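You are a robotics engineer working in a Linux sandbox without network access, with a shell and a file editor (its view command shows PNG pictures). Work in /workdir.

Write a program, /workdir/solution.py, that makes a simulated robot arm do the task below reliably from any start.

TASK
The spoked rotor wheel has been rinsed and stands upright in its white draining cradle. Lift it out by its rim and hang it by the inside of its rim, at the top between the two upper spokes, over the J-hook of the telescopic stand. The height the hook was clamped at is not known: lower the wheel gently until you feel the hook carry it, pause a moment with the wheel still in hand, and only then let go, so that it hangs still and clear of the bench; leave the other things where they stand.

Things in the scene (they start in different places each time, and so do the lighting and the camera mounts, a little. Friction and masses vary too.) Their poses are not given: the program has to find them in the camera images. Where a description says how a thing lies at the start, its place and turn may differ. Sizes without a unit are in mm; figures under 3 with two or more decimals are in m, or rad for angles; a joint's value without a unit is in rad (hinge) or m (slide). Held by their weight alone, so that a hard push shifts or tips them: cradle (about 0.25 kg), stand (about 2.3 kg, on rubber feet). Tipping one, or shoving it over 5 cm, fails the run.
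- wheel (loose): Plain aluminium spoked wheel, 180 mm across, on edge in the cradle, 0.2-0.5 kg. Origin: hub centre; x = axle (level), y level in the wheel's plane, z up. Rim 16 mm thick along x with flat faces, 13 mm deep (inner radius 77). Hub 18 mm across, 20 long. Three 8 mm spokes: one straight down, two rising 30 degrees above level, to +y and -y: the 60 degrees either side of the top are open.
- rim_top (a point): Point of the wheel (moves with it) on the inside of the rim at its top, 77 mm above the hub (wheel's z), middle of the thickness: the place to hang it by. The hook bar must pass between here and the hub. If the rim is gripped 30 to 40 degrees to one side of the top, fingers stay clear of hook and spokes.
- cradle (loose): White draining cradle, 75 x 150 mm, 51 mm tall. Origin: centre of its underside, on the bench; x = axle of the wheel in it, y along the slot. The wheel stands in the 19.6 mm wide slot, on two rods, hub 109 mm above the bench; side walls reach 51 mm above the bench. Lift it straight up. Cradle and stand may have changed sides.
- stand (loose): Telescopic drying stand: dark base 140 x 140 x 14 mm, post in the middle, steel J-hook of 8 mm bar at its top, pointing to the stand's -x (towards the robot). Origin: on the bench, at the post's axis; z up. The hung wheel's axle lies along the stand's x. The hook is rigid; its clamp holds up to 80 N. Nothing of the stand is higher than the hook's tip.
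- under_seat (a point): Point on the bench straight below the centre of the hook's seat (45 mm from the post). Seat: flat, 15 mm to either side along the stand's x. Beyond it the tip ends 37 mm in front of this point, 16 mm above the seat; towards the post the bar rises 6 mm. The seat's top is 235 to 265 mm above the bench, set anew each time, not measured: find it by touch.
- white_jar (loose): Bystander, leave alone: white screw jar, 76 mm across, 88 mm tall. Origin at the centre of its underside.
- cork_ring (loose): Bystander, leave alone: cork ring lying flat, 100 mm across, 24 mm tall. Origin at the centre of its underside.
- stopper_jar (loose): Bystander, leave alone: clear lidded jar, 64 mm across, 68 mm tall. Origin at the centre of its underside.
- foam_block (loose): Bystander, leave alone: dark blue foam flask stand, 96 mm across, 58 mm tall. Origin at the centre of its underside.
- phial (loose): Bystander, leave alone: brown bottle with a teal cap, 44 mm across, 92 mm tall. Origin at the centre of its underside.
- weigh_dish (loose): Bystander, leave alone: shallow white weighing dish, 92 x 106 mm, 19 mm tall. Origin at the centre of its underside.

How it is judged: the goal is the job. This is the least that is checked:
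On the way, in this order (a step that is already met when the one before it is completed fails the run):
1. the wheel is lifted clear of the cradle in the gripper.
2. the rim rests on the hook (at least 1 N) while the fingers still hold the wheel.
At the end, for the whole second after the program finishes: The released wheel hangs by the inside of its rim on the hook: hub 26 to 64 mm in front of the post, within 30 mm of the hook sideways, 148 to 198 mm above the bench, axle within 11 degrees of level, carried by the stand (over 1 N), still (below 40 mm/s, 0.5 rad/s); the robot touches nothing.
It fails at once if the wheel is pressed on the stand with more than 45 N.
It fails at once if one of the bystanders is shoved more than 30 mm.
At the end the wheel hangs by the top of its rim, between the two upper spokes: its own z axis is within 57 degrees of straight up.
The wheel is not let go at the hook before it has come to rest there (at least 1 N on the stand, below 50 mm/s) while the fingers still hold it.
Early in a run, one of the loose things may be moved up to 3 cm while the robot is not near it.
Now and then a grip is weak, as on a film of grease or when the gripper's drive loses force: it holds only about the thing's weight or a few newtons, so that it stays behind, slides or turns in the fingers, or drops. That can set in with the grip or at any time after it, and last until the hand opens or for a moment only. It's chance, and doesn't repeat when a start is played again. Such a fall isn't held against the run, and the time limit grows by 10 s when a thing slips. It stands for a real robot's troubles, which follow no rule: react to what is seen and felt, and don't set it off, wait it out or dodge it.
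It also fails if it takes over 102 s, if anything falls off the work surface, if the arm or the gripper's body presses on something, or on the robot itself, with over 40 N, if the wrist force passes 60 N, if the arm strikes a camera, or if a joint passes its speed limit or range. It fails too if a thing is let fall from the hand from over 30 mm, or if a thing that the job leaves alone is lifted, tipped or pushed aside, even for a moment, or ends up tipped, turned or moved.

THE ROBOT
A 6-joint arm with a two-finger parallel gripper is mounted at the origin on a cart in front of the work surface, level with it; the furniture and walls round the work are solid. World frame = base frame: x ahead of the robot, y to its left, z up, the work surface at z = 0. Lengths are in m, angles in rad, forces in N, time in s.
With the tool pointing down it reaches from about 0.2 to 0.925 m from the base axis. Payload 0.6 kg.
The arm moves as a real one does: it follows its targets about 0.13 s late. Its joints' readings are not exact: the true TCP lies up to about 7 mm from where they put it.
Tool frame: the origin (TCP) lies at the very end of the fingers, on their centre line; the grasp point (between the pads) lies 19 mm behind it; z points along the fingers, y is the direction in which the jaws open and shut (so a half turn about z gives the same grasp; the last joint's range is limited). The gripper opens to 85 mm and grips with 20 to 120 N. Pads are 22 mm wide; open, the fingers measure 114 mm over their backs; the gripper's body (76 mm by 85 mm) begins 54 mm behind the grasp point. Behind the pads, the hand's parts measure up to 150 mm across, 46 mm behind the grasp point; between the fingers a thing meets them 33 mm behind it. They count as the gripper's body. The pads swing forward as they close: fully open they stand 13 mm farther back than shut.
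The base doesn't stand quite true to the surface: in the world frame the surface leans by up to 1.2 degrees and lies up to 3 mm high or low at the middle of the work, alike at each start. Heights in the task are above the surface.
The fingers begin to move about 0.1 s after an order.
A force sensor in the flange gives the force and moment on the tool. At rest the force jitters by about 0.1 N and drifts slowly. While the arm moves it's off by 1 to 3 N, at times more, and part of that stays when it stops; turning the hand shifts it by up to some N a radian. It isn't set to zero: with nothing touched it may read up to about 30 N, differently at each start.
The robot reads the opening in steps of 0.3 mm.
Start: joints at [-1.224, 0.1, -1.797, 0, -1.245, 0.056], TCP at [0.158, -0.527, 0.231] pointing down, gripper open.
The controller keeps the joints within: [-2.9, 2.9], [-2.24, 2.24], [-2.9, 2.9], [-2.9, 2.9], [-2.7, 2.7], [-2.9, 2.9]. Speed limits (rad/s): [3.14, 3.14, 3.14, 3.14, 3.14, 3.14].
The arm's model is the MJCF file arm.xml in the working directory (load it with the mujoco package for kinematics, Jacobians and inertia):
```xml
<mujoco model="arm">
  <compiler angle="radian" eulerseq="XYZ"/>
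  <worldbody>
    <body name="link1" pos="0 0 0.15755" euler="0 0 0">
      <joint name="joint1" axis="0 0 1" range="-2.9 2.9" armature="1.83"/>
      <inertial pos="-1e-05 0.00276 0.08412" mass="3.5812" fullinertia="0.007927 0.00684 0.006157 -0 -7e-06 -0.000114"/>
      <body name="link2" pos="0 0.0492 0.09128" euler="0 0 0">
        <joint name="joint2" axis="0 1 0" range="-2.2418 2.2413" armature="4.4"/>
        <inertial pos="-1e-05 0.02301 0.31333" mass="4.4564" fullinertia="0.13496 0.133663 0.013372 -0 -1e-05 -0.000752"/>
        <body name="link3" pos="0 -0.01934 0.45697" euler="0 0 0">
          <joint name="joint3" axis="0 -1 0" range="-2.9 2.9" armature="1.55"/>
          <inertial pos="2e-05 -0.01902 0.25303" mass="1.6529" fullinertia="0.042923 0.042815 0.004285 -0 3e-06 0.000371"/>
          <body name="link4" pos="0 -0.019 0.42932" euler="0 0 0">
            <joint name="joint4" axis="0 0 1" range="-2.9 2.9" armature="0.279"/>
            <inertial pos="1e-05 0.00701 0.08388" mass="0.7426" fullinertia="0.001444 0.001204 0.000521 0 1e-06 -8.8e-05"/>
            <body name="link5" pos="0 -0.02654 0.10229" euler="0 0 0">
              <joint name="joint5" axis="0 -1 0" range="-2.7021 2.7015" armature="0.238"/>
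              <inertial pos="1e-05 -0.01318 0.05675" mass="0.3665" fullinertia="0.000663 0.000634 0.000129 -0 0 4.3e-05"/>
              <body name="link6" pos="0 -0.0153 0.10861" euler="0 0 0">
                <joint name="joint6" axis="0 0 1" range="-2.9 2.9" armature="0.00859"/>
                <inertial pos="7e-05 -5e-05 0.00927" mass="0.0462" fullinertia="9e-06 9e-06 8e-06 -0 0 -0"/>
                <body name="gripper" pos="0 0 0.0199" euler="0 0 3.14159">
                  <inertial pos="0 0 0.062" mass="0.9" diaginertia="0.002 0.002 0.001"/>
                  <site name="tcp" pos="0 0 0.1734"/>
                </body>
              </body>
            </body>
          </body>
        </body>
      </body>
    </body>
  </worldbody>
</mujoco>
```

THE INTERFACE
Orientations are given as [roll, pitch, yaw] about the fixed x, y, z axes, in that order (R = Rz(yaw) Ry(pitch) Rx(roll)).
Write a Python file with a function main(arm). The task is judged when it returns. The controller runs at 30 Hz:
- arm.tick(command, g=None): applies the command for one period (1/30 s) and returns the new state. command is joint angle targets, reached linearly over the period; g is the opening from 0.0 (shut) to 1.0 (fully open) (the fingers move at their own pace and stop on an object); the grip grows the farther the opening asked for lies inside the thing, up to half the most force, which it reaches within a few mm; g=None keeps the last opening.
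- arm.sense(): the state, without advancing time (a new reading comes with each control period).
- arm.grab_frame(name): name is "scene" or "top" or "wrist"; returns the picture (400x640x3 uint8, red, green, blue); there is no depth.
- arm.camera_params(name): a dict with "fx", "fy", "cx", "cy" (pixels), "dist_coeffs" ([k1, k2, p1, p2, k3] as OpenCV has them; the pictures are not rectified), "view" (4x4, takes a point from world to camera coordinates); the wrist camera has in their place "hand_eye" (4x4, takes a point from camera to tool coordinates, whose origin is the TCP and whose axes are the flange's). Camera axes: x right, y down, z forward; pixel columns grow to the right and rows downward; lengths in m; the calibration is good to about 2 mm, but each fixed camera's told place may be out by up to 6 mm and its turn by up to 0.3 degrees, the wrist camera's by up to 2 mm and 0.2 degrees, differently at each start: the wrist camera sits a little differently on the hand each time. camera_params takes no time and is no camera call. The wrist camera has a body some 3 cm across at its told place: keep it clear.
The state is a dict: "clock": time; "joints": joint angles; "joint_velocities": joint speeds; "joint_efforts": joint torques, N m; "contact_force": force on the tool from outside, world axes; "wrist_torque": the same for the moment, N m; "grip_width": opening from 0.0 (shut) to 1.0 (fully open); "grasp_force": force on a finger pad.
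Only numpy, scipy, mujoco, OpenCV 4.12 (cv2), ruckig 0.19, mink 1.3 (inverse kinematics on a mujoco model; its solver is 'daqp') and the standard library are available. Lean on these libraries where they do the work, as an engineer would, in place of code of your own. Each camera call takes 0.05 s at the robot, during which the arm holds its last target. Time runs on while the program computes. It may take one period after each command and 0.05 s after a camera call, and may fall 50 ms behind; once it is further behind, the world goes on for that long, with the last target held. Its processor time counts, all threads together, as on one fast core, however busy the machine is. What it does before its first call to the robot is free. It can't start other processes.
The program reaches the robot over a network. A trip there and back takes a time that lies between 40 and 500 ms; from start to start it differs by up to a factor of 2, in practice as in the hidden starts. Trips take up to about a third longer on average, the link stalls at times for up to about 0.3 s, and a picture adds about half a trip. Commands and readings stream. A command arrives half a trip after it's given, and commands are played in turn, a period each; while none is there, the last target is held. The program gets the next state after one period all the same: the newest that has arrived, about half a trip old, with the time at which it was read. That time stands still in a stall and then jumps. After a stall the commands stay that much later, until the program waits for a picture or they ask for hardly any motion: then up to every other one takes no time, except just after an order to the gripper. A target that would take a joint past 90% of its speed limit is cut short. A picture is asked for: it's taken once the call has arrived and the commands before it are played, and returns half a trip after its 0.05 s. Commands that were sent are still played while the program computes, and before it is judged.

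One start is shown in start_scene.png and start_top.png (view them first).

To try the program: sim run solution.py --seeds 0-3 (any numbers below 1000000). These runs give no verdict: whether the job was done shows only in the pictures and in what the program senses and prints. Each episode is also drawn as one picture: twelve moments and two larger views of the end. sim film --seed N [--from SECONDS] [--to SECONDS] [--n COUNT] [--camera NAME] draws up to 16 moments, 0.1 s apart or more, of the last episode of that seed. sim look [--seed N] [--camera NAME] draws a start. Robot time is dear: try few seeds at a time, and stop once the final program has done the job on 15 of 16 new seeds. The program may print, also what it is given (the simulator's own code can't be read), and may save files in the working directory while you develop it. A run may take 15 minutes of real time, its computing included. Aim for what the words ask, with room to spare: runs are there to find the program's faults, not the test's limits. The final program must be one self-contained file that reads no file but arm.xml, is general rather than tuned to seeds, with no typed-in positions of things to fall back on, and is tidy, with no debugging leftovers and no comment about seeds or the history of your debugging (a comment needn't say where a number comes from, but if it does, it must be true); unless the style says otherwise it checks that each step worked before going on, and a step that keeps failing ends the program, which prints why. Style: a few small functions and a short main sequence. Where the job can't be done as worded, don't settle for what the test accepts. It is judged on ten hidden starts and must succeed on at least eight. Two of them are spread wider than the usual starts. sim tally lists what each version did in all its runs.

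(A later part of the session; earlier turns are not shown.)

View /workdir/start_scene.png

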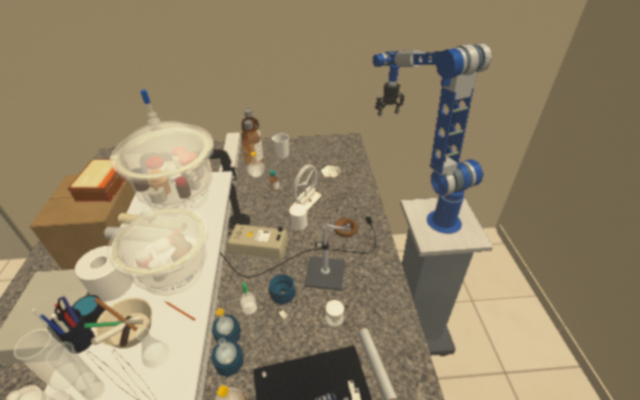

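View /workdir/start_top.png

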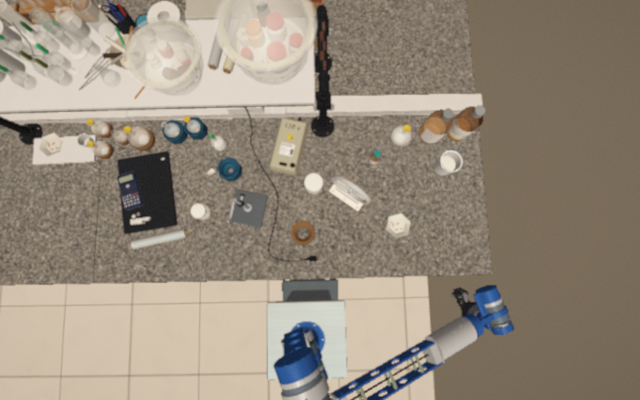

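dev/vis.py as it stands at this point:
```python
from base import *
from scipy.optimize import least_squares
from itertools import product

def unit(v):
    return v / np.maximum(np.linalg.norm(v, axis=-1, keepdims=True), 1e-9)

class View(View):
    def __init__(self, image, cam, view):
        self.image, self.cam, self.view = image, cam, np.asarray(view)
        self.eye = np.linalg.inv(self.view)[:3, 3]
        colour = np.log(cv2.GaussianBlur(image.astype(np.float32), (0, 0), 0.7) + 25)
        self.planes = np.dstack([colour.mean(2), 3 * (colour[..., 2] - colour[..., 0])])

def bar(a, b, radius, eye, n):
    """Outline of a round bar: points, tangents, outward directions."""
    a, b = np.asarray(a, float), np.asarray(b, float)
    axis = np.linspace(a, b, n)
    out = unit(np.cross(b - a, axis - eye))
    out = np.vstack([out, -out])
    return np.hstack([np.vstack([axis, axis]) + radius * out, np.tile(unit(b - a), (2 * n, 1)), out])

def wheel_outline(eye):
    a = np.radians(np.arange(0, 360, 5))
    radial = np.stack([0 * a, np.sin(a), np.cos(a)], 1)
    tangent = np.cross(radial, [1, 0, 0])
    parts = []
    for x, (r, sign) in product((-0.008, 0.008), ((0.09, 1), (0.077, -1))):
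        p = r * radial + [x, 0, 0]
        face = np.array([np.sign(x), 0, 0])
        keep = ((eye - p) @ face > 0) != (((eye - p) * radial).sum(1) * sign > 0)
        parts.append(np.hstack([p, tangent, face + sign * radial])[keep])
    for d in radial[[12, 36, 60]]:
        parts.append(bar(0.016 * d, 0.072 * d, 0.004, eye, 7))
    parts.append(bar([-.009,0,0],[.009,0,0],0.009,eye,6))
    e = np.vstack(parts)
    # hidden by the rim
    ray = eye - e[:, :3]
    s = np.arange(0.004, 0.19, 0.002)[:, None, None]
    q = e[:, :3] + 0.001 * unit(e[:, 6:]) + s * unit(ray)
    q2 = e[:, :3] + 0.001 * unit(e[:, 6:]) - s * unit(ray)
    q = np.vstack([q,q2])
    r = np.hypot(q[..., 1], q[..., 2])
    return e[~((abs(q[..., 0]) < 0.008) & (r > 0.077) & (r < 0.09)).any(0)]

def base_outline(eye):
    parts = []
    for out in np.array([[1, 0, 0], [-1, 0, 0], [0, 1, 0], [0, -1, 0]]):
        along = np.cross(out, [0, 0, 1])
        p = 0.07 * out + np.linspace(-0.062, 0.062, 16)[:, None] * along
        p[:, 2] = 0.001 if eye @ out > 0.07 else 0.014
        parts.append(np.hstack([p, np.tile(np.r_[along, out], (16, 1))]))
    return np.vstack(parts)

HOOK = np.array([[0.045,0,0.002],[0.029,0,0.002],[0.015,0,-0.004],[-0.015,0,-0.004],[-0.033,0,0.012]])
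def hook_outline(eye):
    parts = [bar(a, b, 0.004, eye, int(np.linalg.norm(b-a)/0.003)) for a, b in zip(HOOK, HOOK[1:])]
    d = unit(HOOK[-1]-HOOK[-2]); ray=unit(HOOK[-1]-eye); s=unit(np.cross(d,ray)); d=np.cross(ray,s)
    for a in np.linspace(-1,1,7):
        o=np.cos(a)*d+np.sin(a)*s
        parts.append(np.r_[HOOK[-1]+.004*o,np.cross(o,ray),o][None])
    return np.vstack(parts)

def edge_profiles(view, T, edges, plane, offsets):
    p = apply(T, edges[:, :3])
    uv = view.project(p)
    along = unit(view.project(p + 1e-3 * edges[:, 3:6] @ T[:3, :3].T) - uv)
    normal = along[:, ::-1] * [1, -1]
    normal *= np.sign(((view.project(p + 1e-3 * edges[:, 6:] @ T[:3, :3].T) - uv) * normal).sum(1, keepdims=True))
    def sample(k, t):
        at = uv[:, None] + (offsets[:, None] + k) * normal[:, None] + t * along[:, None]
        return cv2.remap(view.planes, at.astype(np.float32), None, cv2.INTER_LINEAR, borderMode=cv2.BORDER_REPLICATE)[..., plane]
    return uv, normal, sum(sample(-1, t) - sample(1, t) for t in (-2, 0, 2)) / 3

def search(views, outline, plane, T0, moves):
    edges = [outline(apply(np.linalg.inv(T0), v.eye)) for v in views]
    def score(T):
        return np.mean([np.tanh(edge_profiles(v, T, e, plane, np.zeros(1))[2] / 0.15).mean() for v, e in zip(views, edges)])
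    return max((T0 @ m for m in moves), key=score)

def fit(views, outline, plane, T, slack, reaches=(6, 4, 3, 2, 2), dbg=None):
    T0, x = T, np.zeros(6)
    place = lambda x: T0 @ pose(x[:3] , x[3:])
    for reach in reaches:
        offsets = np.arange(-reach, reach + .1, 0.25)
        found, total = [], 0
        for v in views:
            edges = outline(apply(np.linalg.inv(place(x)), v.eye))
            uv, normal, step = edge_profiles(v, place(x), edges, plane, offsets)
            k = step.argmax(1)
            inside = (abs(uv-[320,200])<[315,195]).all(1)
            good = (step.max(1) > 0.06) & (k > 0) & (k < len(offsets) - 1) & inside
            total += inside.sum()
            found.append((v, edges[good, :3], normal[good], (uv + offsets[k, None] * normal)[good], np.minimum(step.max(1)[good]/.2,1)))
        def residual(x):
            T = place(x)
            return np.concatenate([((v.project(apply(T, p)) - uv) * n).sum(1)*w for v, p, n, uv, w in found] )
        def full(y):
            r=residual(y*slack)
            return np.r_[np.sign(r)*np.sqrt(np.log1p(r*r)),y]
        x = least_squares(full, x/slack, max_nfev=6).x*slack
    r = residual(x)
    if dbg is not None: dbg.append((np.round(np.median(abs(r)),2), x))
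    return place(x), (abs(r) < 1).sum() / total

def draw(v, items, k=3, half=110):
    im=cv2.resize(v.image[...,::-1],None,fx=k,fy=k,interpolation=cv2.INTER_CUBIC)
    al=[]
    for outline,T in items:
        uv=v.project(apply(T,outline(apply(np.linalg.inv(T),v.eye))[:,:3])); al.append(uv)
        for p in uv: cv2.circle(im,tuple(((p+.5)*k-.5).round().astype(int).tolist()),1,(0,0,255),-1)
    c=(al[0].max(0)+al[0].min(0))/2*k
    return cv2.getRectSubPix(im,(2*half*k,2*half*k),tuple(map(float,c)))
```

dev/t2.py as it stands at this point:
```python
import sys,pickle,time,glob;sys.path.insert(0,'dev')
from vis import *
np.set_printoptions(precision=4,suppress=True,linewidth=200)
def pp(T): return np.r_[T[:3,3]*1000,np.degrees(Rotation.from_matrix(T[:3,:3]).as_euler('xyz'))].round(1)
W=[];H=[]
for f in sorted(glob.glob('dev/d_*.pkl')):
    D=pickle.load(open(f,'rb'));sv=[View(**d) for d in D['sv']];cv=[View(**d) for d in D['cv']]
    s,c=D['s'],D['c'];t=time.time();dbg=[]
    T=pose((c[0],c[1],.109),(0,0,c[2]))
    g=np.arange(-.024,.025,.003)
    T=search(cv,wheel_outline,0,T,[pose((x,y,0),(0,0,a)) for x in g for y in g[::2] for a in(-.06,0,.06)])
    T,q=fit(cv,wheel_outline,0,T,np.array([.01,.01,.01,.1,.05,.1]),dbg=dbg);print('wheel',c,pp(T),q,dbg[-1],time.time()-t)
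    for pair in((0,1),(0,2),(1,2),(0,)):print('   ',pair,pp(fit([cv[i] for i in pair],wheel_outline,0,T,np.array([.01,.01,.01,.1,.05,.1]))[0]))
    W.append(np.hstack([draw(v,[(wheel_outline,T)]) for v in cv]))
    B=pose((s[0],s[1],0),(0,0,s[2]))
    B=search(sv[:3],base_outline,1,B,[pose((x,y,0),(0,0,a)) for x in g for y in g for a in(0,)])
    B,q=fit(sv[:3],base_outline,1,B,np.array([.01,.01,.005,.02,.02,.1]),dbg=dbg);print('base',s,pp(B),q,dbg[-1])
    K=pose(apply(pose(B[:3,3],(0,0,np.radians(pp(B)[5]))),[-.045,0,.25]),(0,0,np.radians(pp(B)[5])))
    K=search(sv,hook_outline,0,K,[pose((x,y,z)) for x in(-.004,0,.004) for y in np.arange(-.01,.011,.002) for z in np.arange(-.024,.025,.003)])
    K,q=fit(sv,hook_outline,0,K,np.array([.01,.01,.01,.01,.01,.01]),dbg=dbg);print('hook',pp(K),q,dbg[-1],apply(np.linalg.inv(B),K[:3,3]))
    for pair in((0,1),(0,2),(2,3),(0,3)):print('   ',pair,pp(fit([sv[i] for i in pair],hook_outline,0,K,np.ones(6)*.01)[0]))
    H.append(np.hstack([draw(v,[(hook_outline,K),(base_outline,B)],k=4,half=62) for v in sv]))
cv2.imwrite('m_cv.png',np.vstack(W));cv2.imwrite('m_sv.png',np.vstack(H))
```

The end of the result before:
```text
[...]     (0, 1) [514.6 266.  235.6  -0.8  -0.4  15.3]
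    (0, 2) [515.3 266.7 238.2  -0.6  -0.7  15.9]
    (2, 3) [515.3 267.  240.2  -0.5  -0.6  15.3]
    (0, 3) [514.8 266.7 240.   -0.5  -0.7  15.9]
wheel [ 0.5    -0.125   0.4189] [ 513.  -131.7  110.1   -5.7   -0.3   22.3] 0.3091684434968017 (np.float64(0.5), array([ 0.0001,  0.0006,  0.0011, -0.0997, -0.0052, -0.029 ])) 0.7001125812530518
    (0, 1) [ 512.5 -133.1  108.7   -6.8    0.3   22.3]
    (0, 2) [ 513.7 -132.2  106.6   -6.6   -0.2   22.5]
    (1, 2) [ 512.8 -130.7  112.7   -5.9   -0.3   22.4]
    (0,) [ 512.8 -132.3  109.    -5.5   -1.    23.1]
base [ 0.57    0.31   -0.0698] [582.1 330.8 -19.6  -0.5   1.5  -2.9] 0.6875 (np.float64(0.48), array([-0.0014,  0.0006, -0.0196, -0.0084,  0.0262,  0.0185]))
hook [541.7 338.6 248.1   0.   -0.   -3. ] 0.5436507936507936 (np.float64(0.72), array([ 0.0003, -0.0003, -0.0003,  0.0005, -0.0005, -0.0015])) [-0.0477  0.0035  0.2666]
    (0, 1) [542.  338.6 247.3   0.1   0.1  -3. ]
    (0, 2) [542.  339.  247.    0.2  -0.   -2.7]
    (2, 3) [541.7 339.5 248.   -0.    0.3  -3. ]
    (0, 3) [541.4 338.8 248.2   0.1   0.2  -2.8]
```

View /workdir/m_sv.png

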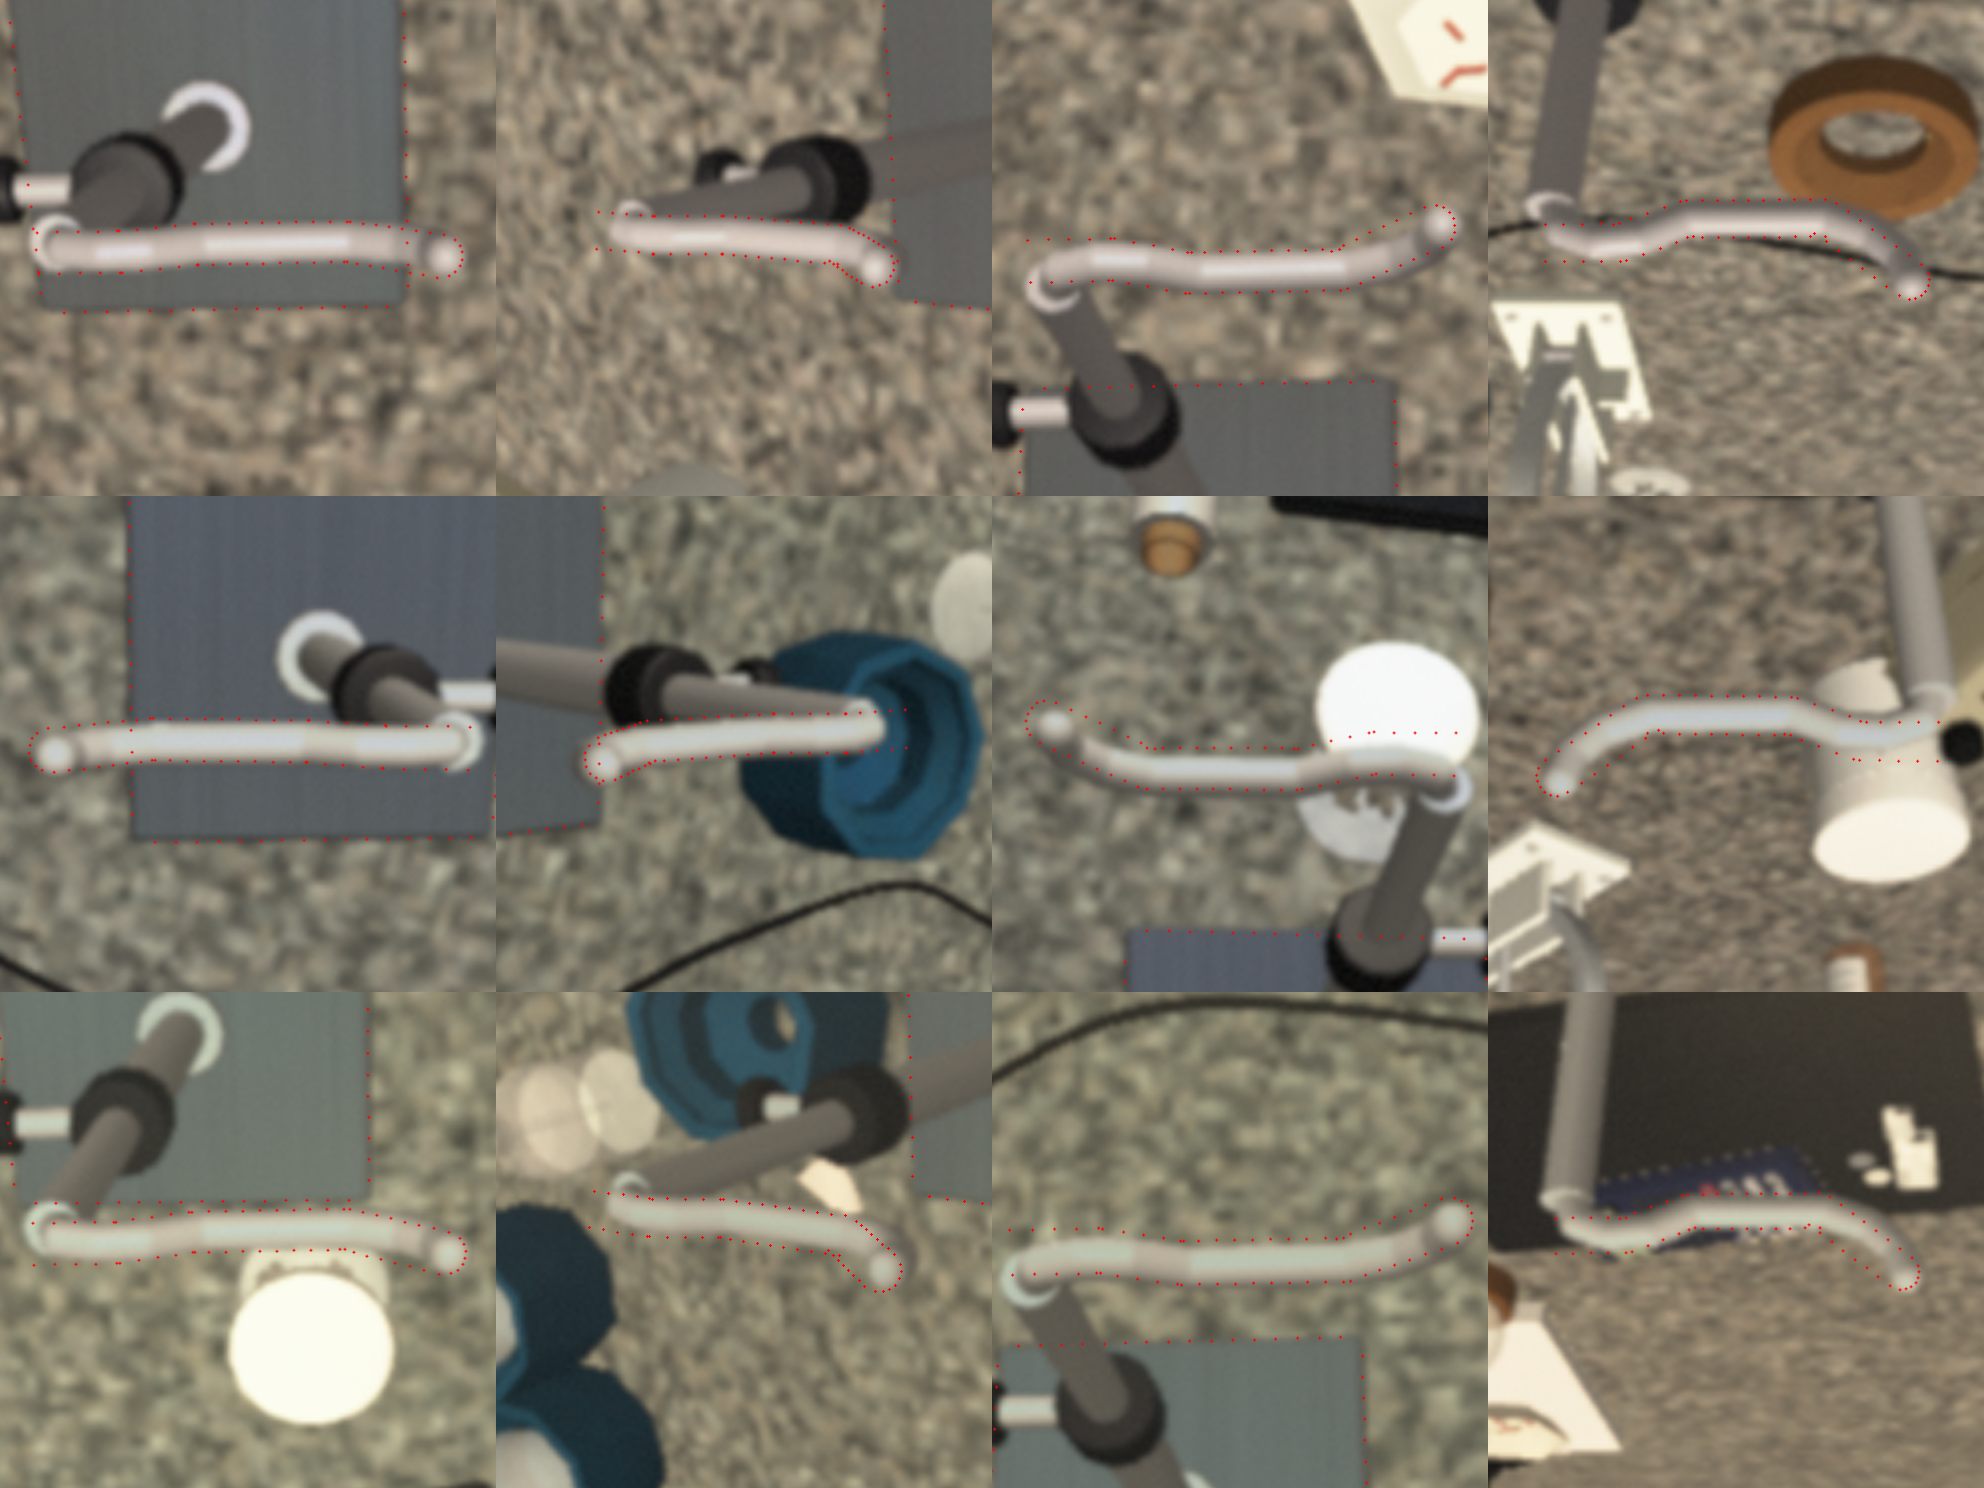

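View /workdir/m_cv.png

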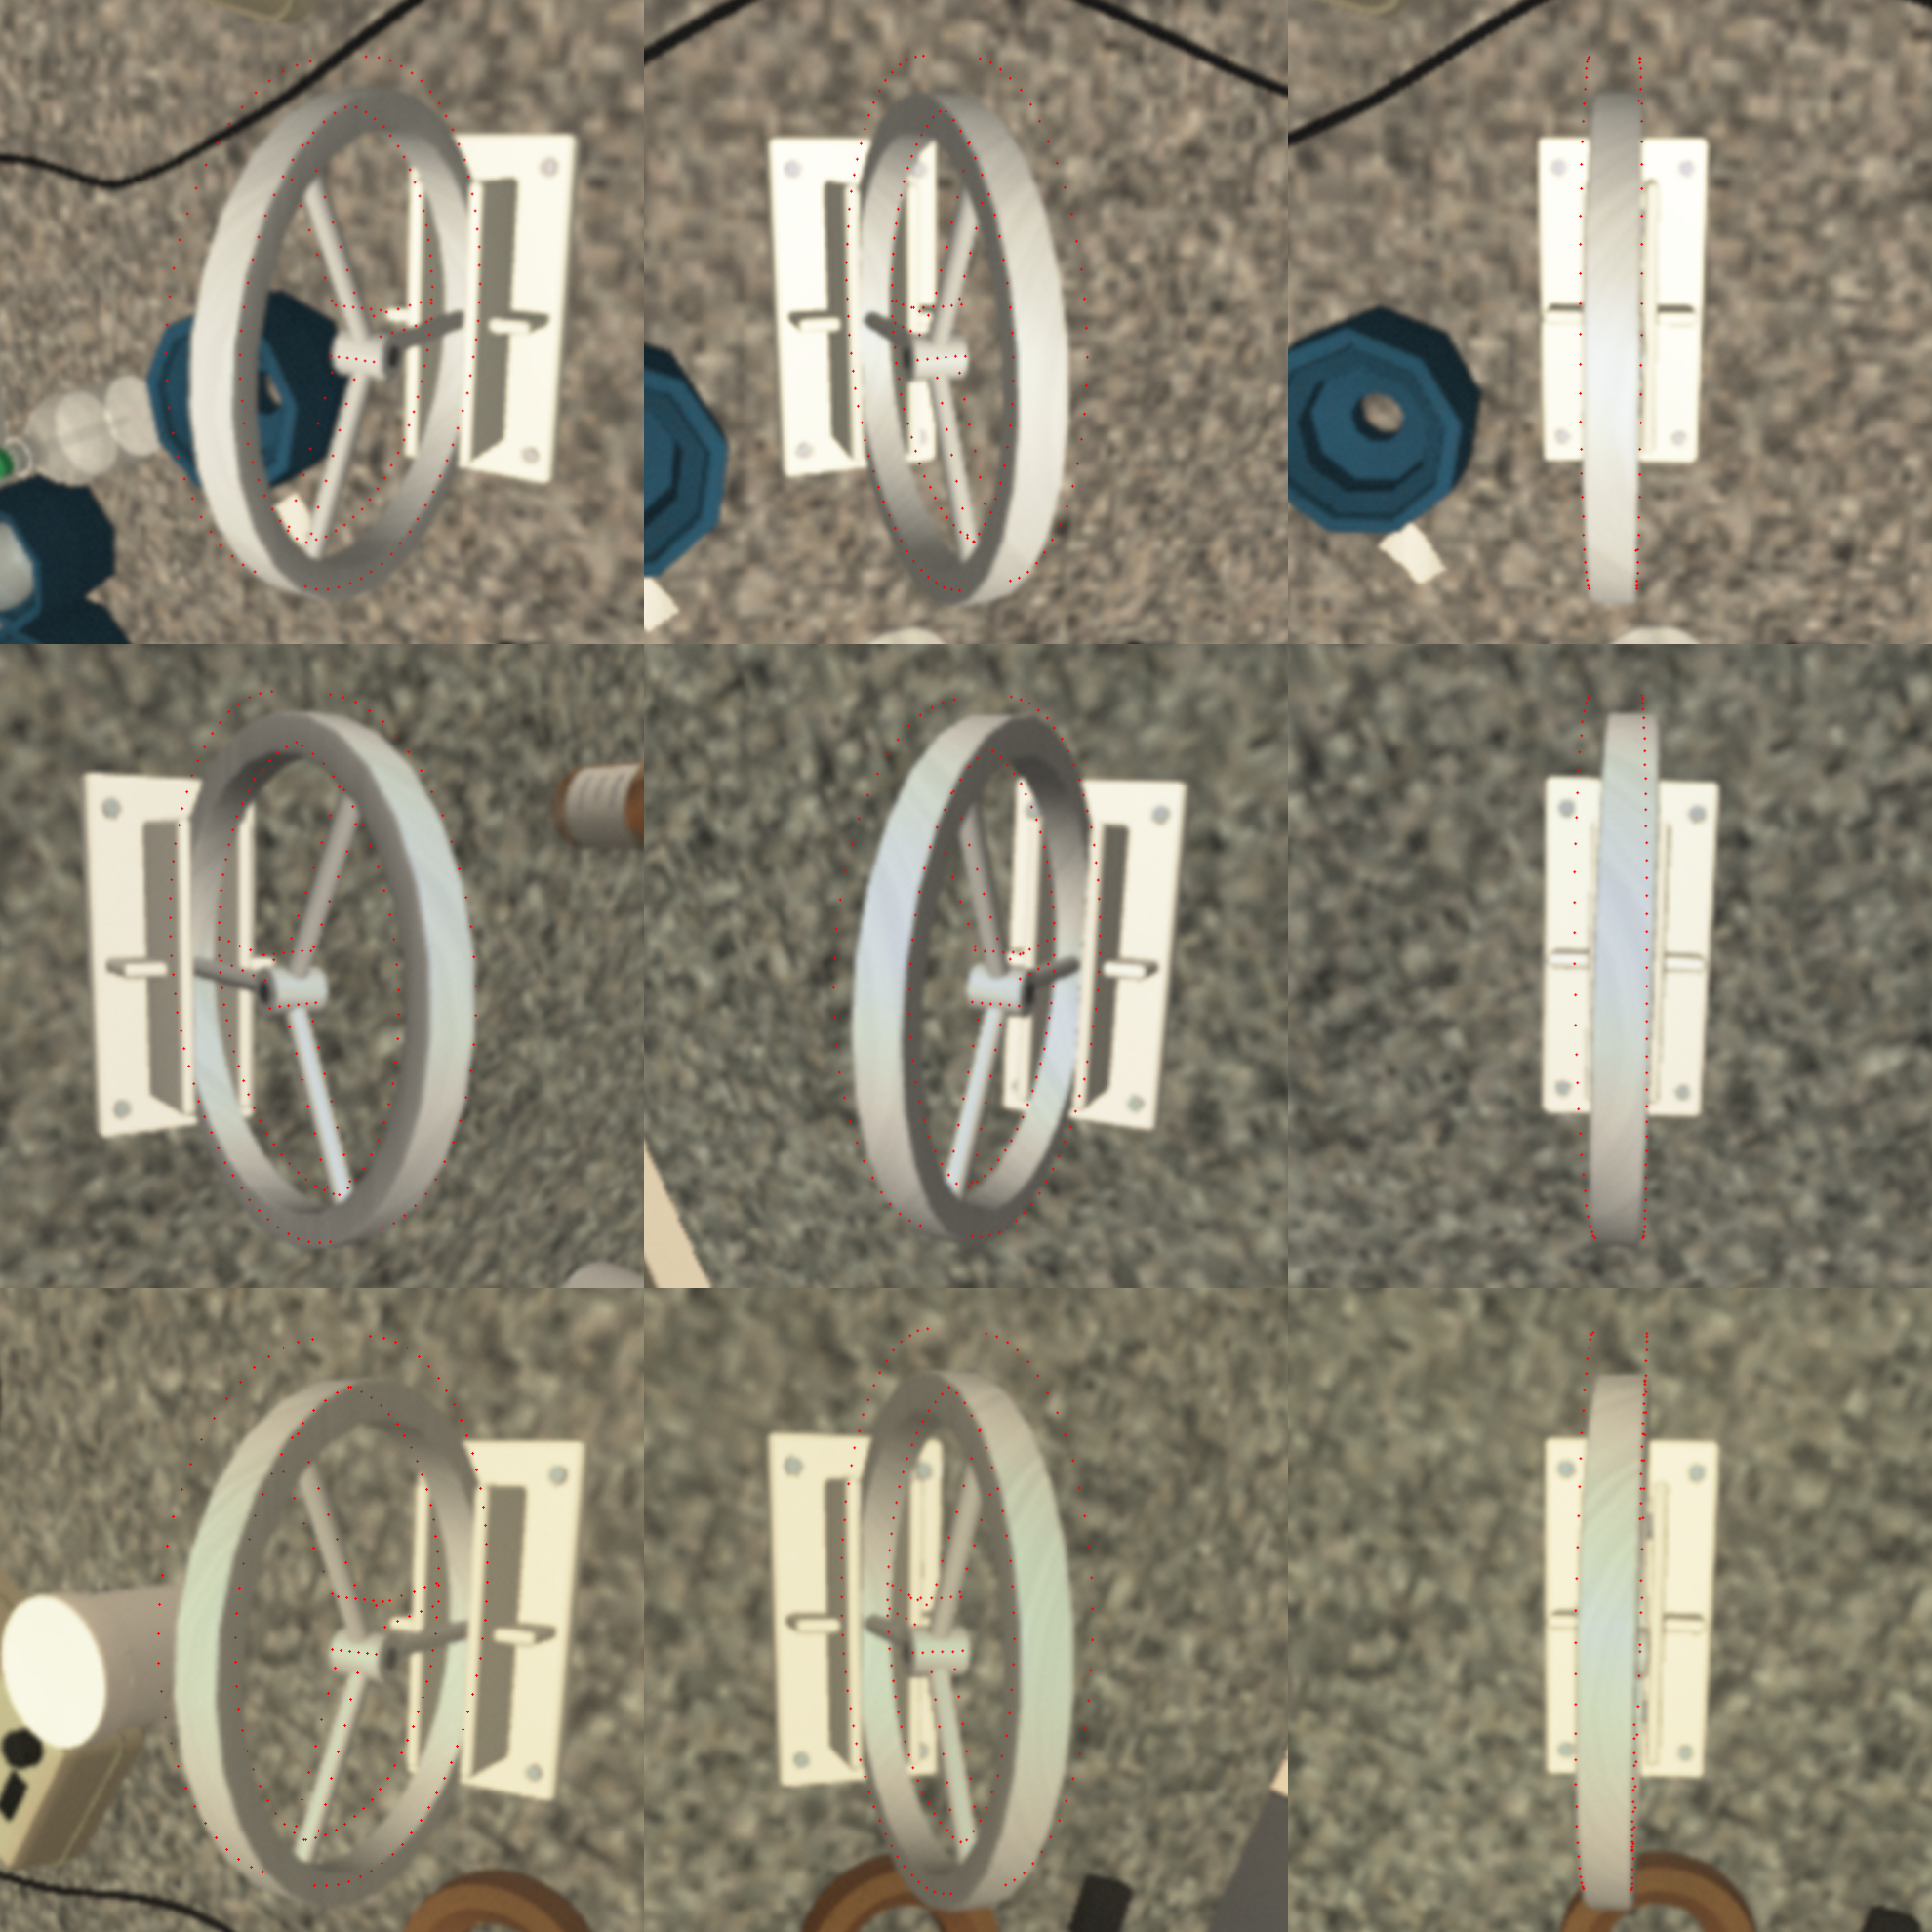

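```bash
cd /workdir; python - <<'E'
s=open('dev/vis.py').read()
s=s.replace("""        keep = ((eye - p) @ face > 0) != (((eye - p) * radial).sum(1) * sign > 0)
        parts.append(np.hstack([p, tangent, face + sign * radial])[keep])""","""        keep = ((unit(eye - p) * radial).sum(1) * sign > 0.15) & (sign * radial @ unit(eye) > 0.3)
        parts.append(np.hstack([p, tangent, face + 0 * radial])[keep])""")
s=s.replace("""    q2 = e[:, :3] + 0.001 * unit(e[:, 6:]) - s * unit(ray)
    q = np.vstack([q,q2])
""","")
s=s.replace("parts.append(bar(0.016 * d, 0.072 * d, 0.004, eye, 7))","if abs(d@unit(eye))<.8: parts.append(bar(0.016 * d, 0.072 * d, 0.004, eye, 10))")
s=s.replace("def base_outline(eye):","def base_outline(eye,size=(.07,.07,.014)):")
s=s.replace("p = 0.07 * out + np.linspace(-0.062, 0.062, 16)[:, None] * along","p = (out + np.linspace(-0.9, 0.9, 16)[:, None] * along) * size")
s=s.replace("p[:, 2] = 0.001 if eye @ out > 0.07 else 0.014","p[:, 2] = 0 if (eye-p[0]) @ out > 0 and size[0]>.05 else size[2]")
s=s.replace("[[0.045,0,0.002],[0.029,0,0.002],[0.015,0,-0.004],[-0.015,0,-0.004],[-0.033,0,0.012]]","[[0.036,0,0.002],[0.026,0,0.002],[0.015,0,-0.004],[-0.015,0,-0.004],[-0.026,0,0.001],[-0.033,0,0.012]]")
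s+='''
def cradle_outline(eye): return base_outline(eye,(.0375,.075,.005))
'''
open('dev/vis.py','w').write(s)
s=open('dev/t2.py').read()
s=s.replace("T=pose((c[0],c[1],.109),(0,0,c[2]))","T=pose((c[0],c[1],0),(0,0,c[2]))")
s=s.replace("    T=search(cv,wheel_outline,0,T,[pose((x,y,0),(0,0,a)) for x in g for y in g[::2] for a in(-.06,0,.06)])\n","""    T=search(cv[2:],cradle_outline,0,T,[pose((x,y,0),(0,0,a)) for x in g for y in g for a in(-.06,0,.06)])
    C,q=fit(cv,cradle_outline,0,T,np.array([.01,.01,.01,.02,.02,.1]),reaches=(10,6,4,3,2),dbg=dbg);print('cradle',pp(C),q,dbg[-1]);T=C@pose((0,0,.109))
""").replace("[(wheel_outline,T)]","[(wheel_outline,T),(cradle_outline,C)]")
open('dev/t2.py','w').write(s)
E
python dev/t2.py
```

View /workdir/m_cv.png

```text
cradle [598.5 265.3  -8.4  -0.9   0.3   3.6] 0.8020833333333334 (np.float64(0.27), array([-0.0004,  0.0004, -0.0084, -0.0153,  0.0046, -0.0067]))
wheel [0.6    0.25   0.0698] [600.1 267.   94.3  -0.8   0.9   3.7] 0.6313131313131313 (np.float64(0.26), array([ 0.0013, -0.    , -0.0062,  0.001 ,  0.0117,  0.0022])) 0.4782252311706543
    (0, 1) [600.1 267.   94.3  -1.    0.9   3.8]
    (0, 2) [600.3 266.4  94.   -1.3   0.9   3.6]
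    (1, 2) [600.  267.8  94.4  -0.5   1.    3.6]
    (0,) [602.4 267.4  90.9  -0.3   1.4   3.5]
base [ 0.5    -0.22    0.0698] [ 522.4 -220.1   -7.1   -2.5    0.9    5.1] 0.6822916666666666 (np.float64(0.38), array([ 0.0014,  0.0014, -0.0071, -0.0441,  0.0165,  0.0191]))
hook [ 482.4 -221.6  237.2    0.2    0.4    5.3] 0.5745614035087719 (np.float64(0.66), array([0.001 , 0.    , 0.0003, 0.0029, 0.0074, 0.0035])) [-0.044  -0.0087  0.2434]
    (0, 1) [ 482.5 -221.4  236.2    0.2    0.4    5.4]
    (0, 2) [ 482.1 -221.4  236.5    0.2    0.4    5.2]
    (2, 3) [ 483.1 -220.7  238.3    0.3    0.2    5.7]
    (0, 3) [ 482.7 -221.4  237.3    0.2    0.6    5. ]
cradle [ 541.4 -246.4    0.4   -0.7   -0.   -26.3] 0.8541666666666666 (np.float64(0.25), array([-0.0013,  0.0012,  0.0004, -0.0122, -0.0004,  0.0206]))
wheel [ 0.55   -0.245  -0.4189] [ 542.4 -245.9  103.3   -2.7    0.3  -26.2] 0.6198347107438017 (np.float64(0.28), array([ 0.0007, -0.0004, -0.0061, -0.0345,  0.0051,  0.0009])) 0.6601004600524902
    (0, 1) [ 542.4 -245.9  103.3   -2.7    0.3  -26.1]
    (0, 2) [ 542.7 -246.4  102.8   -2.5    0.2  -26.2]
    (1, 2) [ 542.4 -245.7  103.5   -2.3    0.4  -26.3]
    (0,) [ 544.6 -247.9   98.9   -2.1    0.8  -26.5]
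base [0.545  0.265  0.2793] [554.3 273.4 -18.5   1.5   3.7  16. ] 0.7083333333333334 (np.float64(0.49), array([-0.0007, -0.0034, -0.0185,  0.0268,  0.0641, -0.0001]))
hook [514.4 266.3 239.4   0.1  -0.9  16.2] 0.5701754385964912 (np.float64(0.7), array([ 0.0007,  0.0001, -0.001 ,  0.0011, -0.0152,  0.0041])) [-0.0567  0.0109  0.2546]
    (0, 1) [514.8 266.1 236.6  -0.1  -0.9  15.9]
    (0, 2) [514.6 266.4 237.9  -0.1  -0.9  16.3]
    (2, 3) [515.1 265.6 239.3  -0.1  -1.   16.3]
    (0, 3) [514.8 266.7 240.    0.   -1.   16.3]
cradle [ 506.5 -123.8    2.1   -1.3   -0.2   22.3] 0.7916666666666666 (np.float64(0.27), array([ 0.0004,  0.0014,  0.0021, -0.0219, -0.0029, -0.0294]))
wheel [ 0.5    -0.125   0.4189] [ 507.9 -122.3  103.7    0.2    1.    22.5] 0.5969773299748111 (np.float64(0.39), array([ 0.0022, -0.0014, -0.0074,  0.0252,  0.0204,  0.0036])) 0.47179293632507324
    (0, 1) [ 507.9 -122.3  103.6    0.1    1.1   22.4]
    (0, 2) [ 508.3 -121.4  103.5   -0.1    0.6   22.6]
    (1, 2) [ 507.6 -123.2  102.5    0.4    1.3   22.6]
    (0,) [ 510.  -120.1  100.3   -0.3    1.3   22.6]
base [ 0.57    0.31   -0.0698] [582.  330.7 -19.8  -0.5   1.3  -3. ] 0.6927083333333334 (np.float64(0.44), array([-0.0015,  0.0005, -0.0198, -0.0081,  0.0224,  0.0179]))
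hook [541.9 338.5 248.    0.1   0.1  -3.3] 0.5877192982456141 (np.float64(0.75), array([ 0.0005, -0.0004, -0.0002,  0.0018,  0.002 , -0.0048])) [-0.0465  0.0035  0.2669]
    (0, 1) [541.9 338.4 247.4   0.3   0.1  -3.1]
    (0, 2) [541.8 339.  246.8   0.2   0.1  -2.9]
    (2, 3) [541.5 339.  247.9   0.1   0.2  -3.7]
    (0, 3) [541.4 338.9 247.9   0.2   0.4  -3.2]
```

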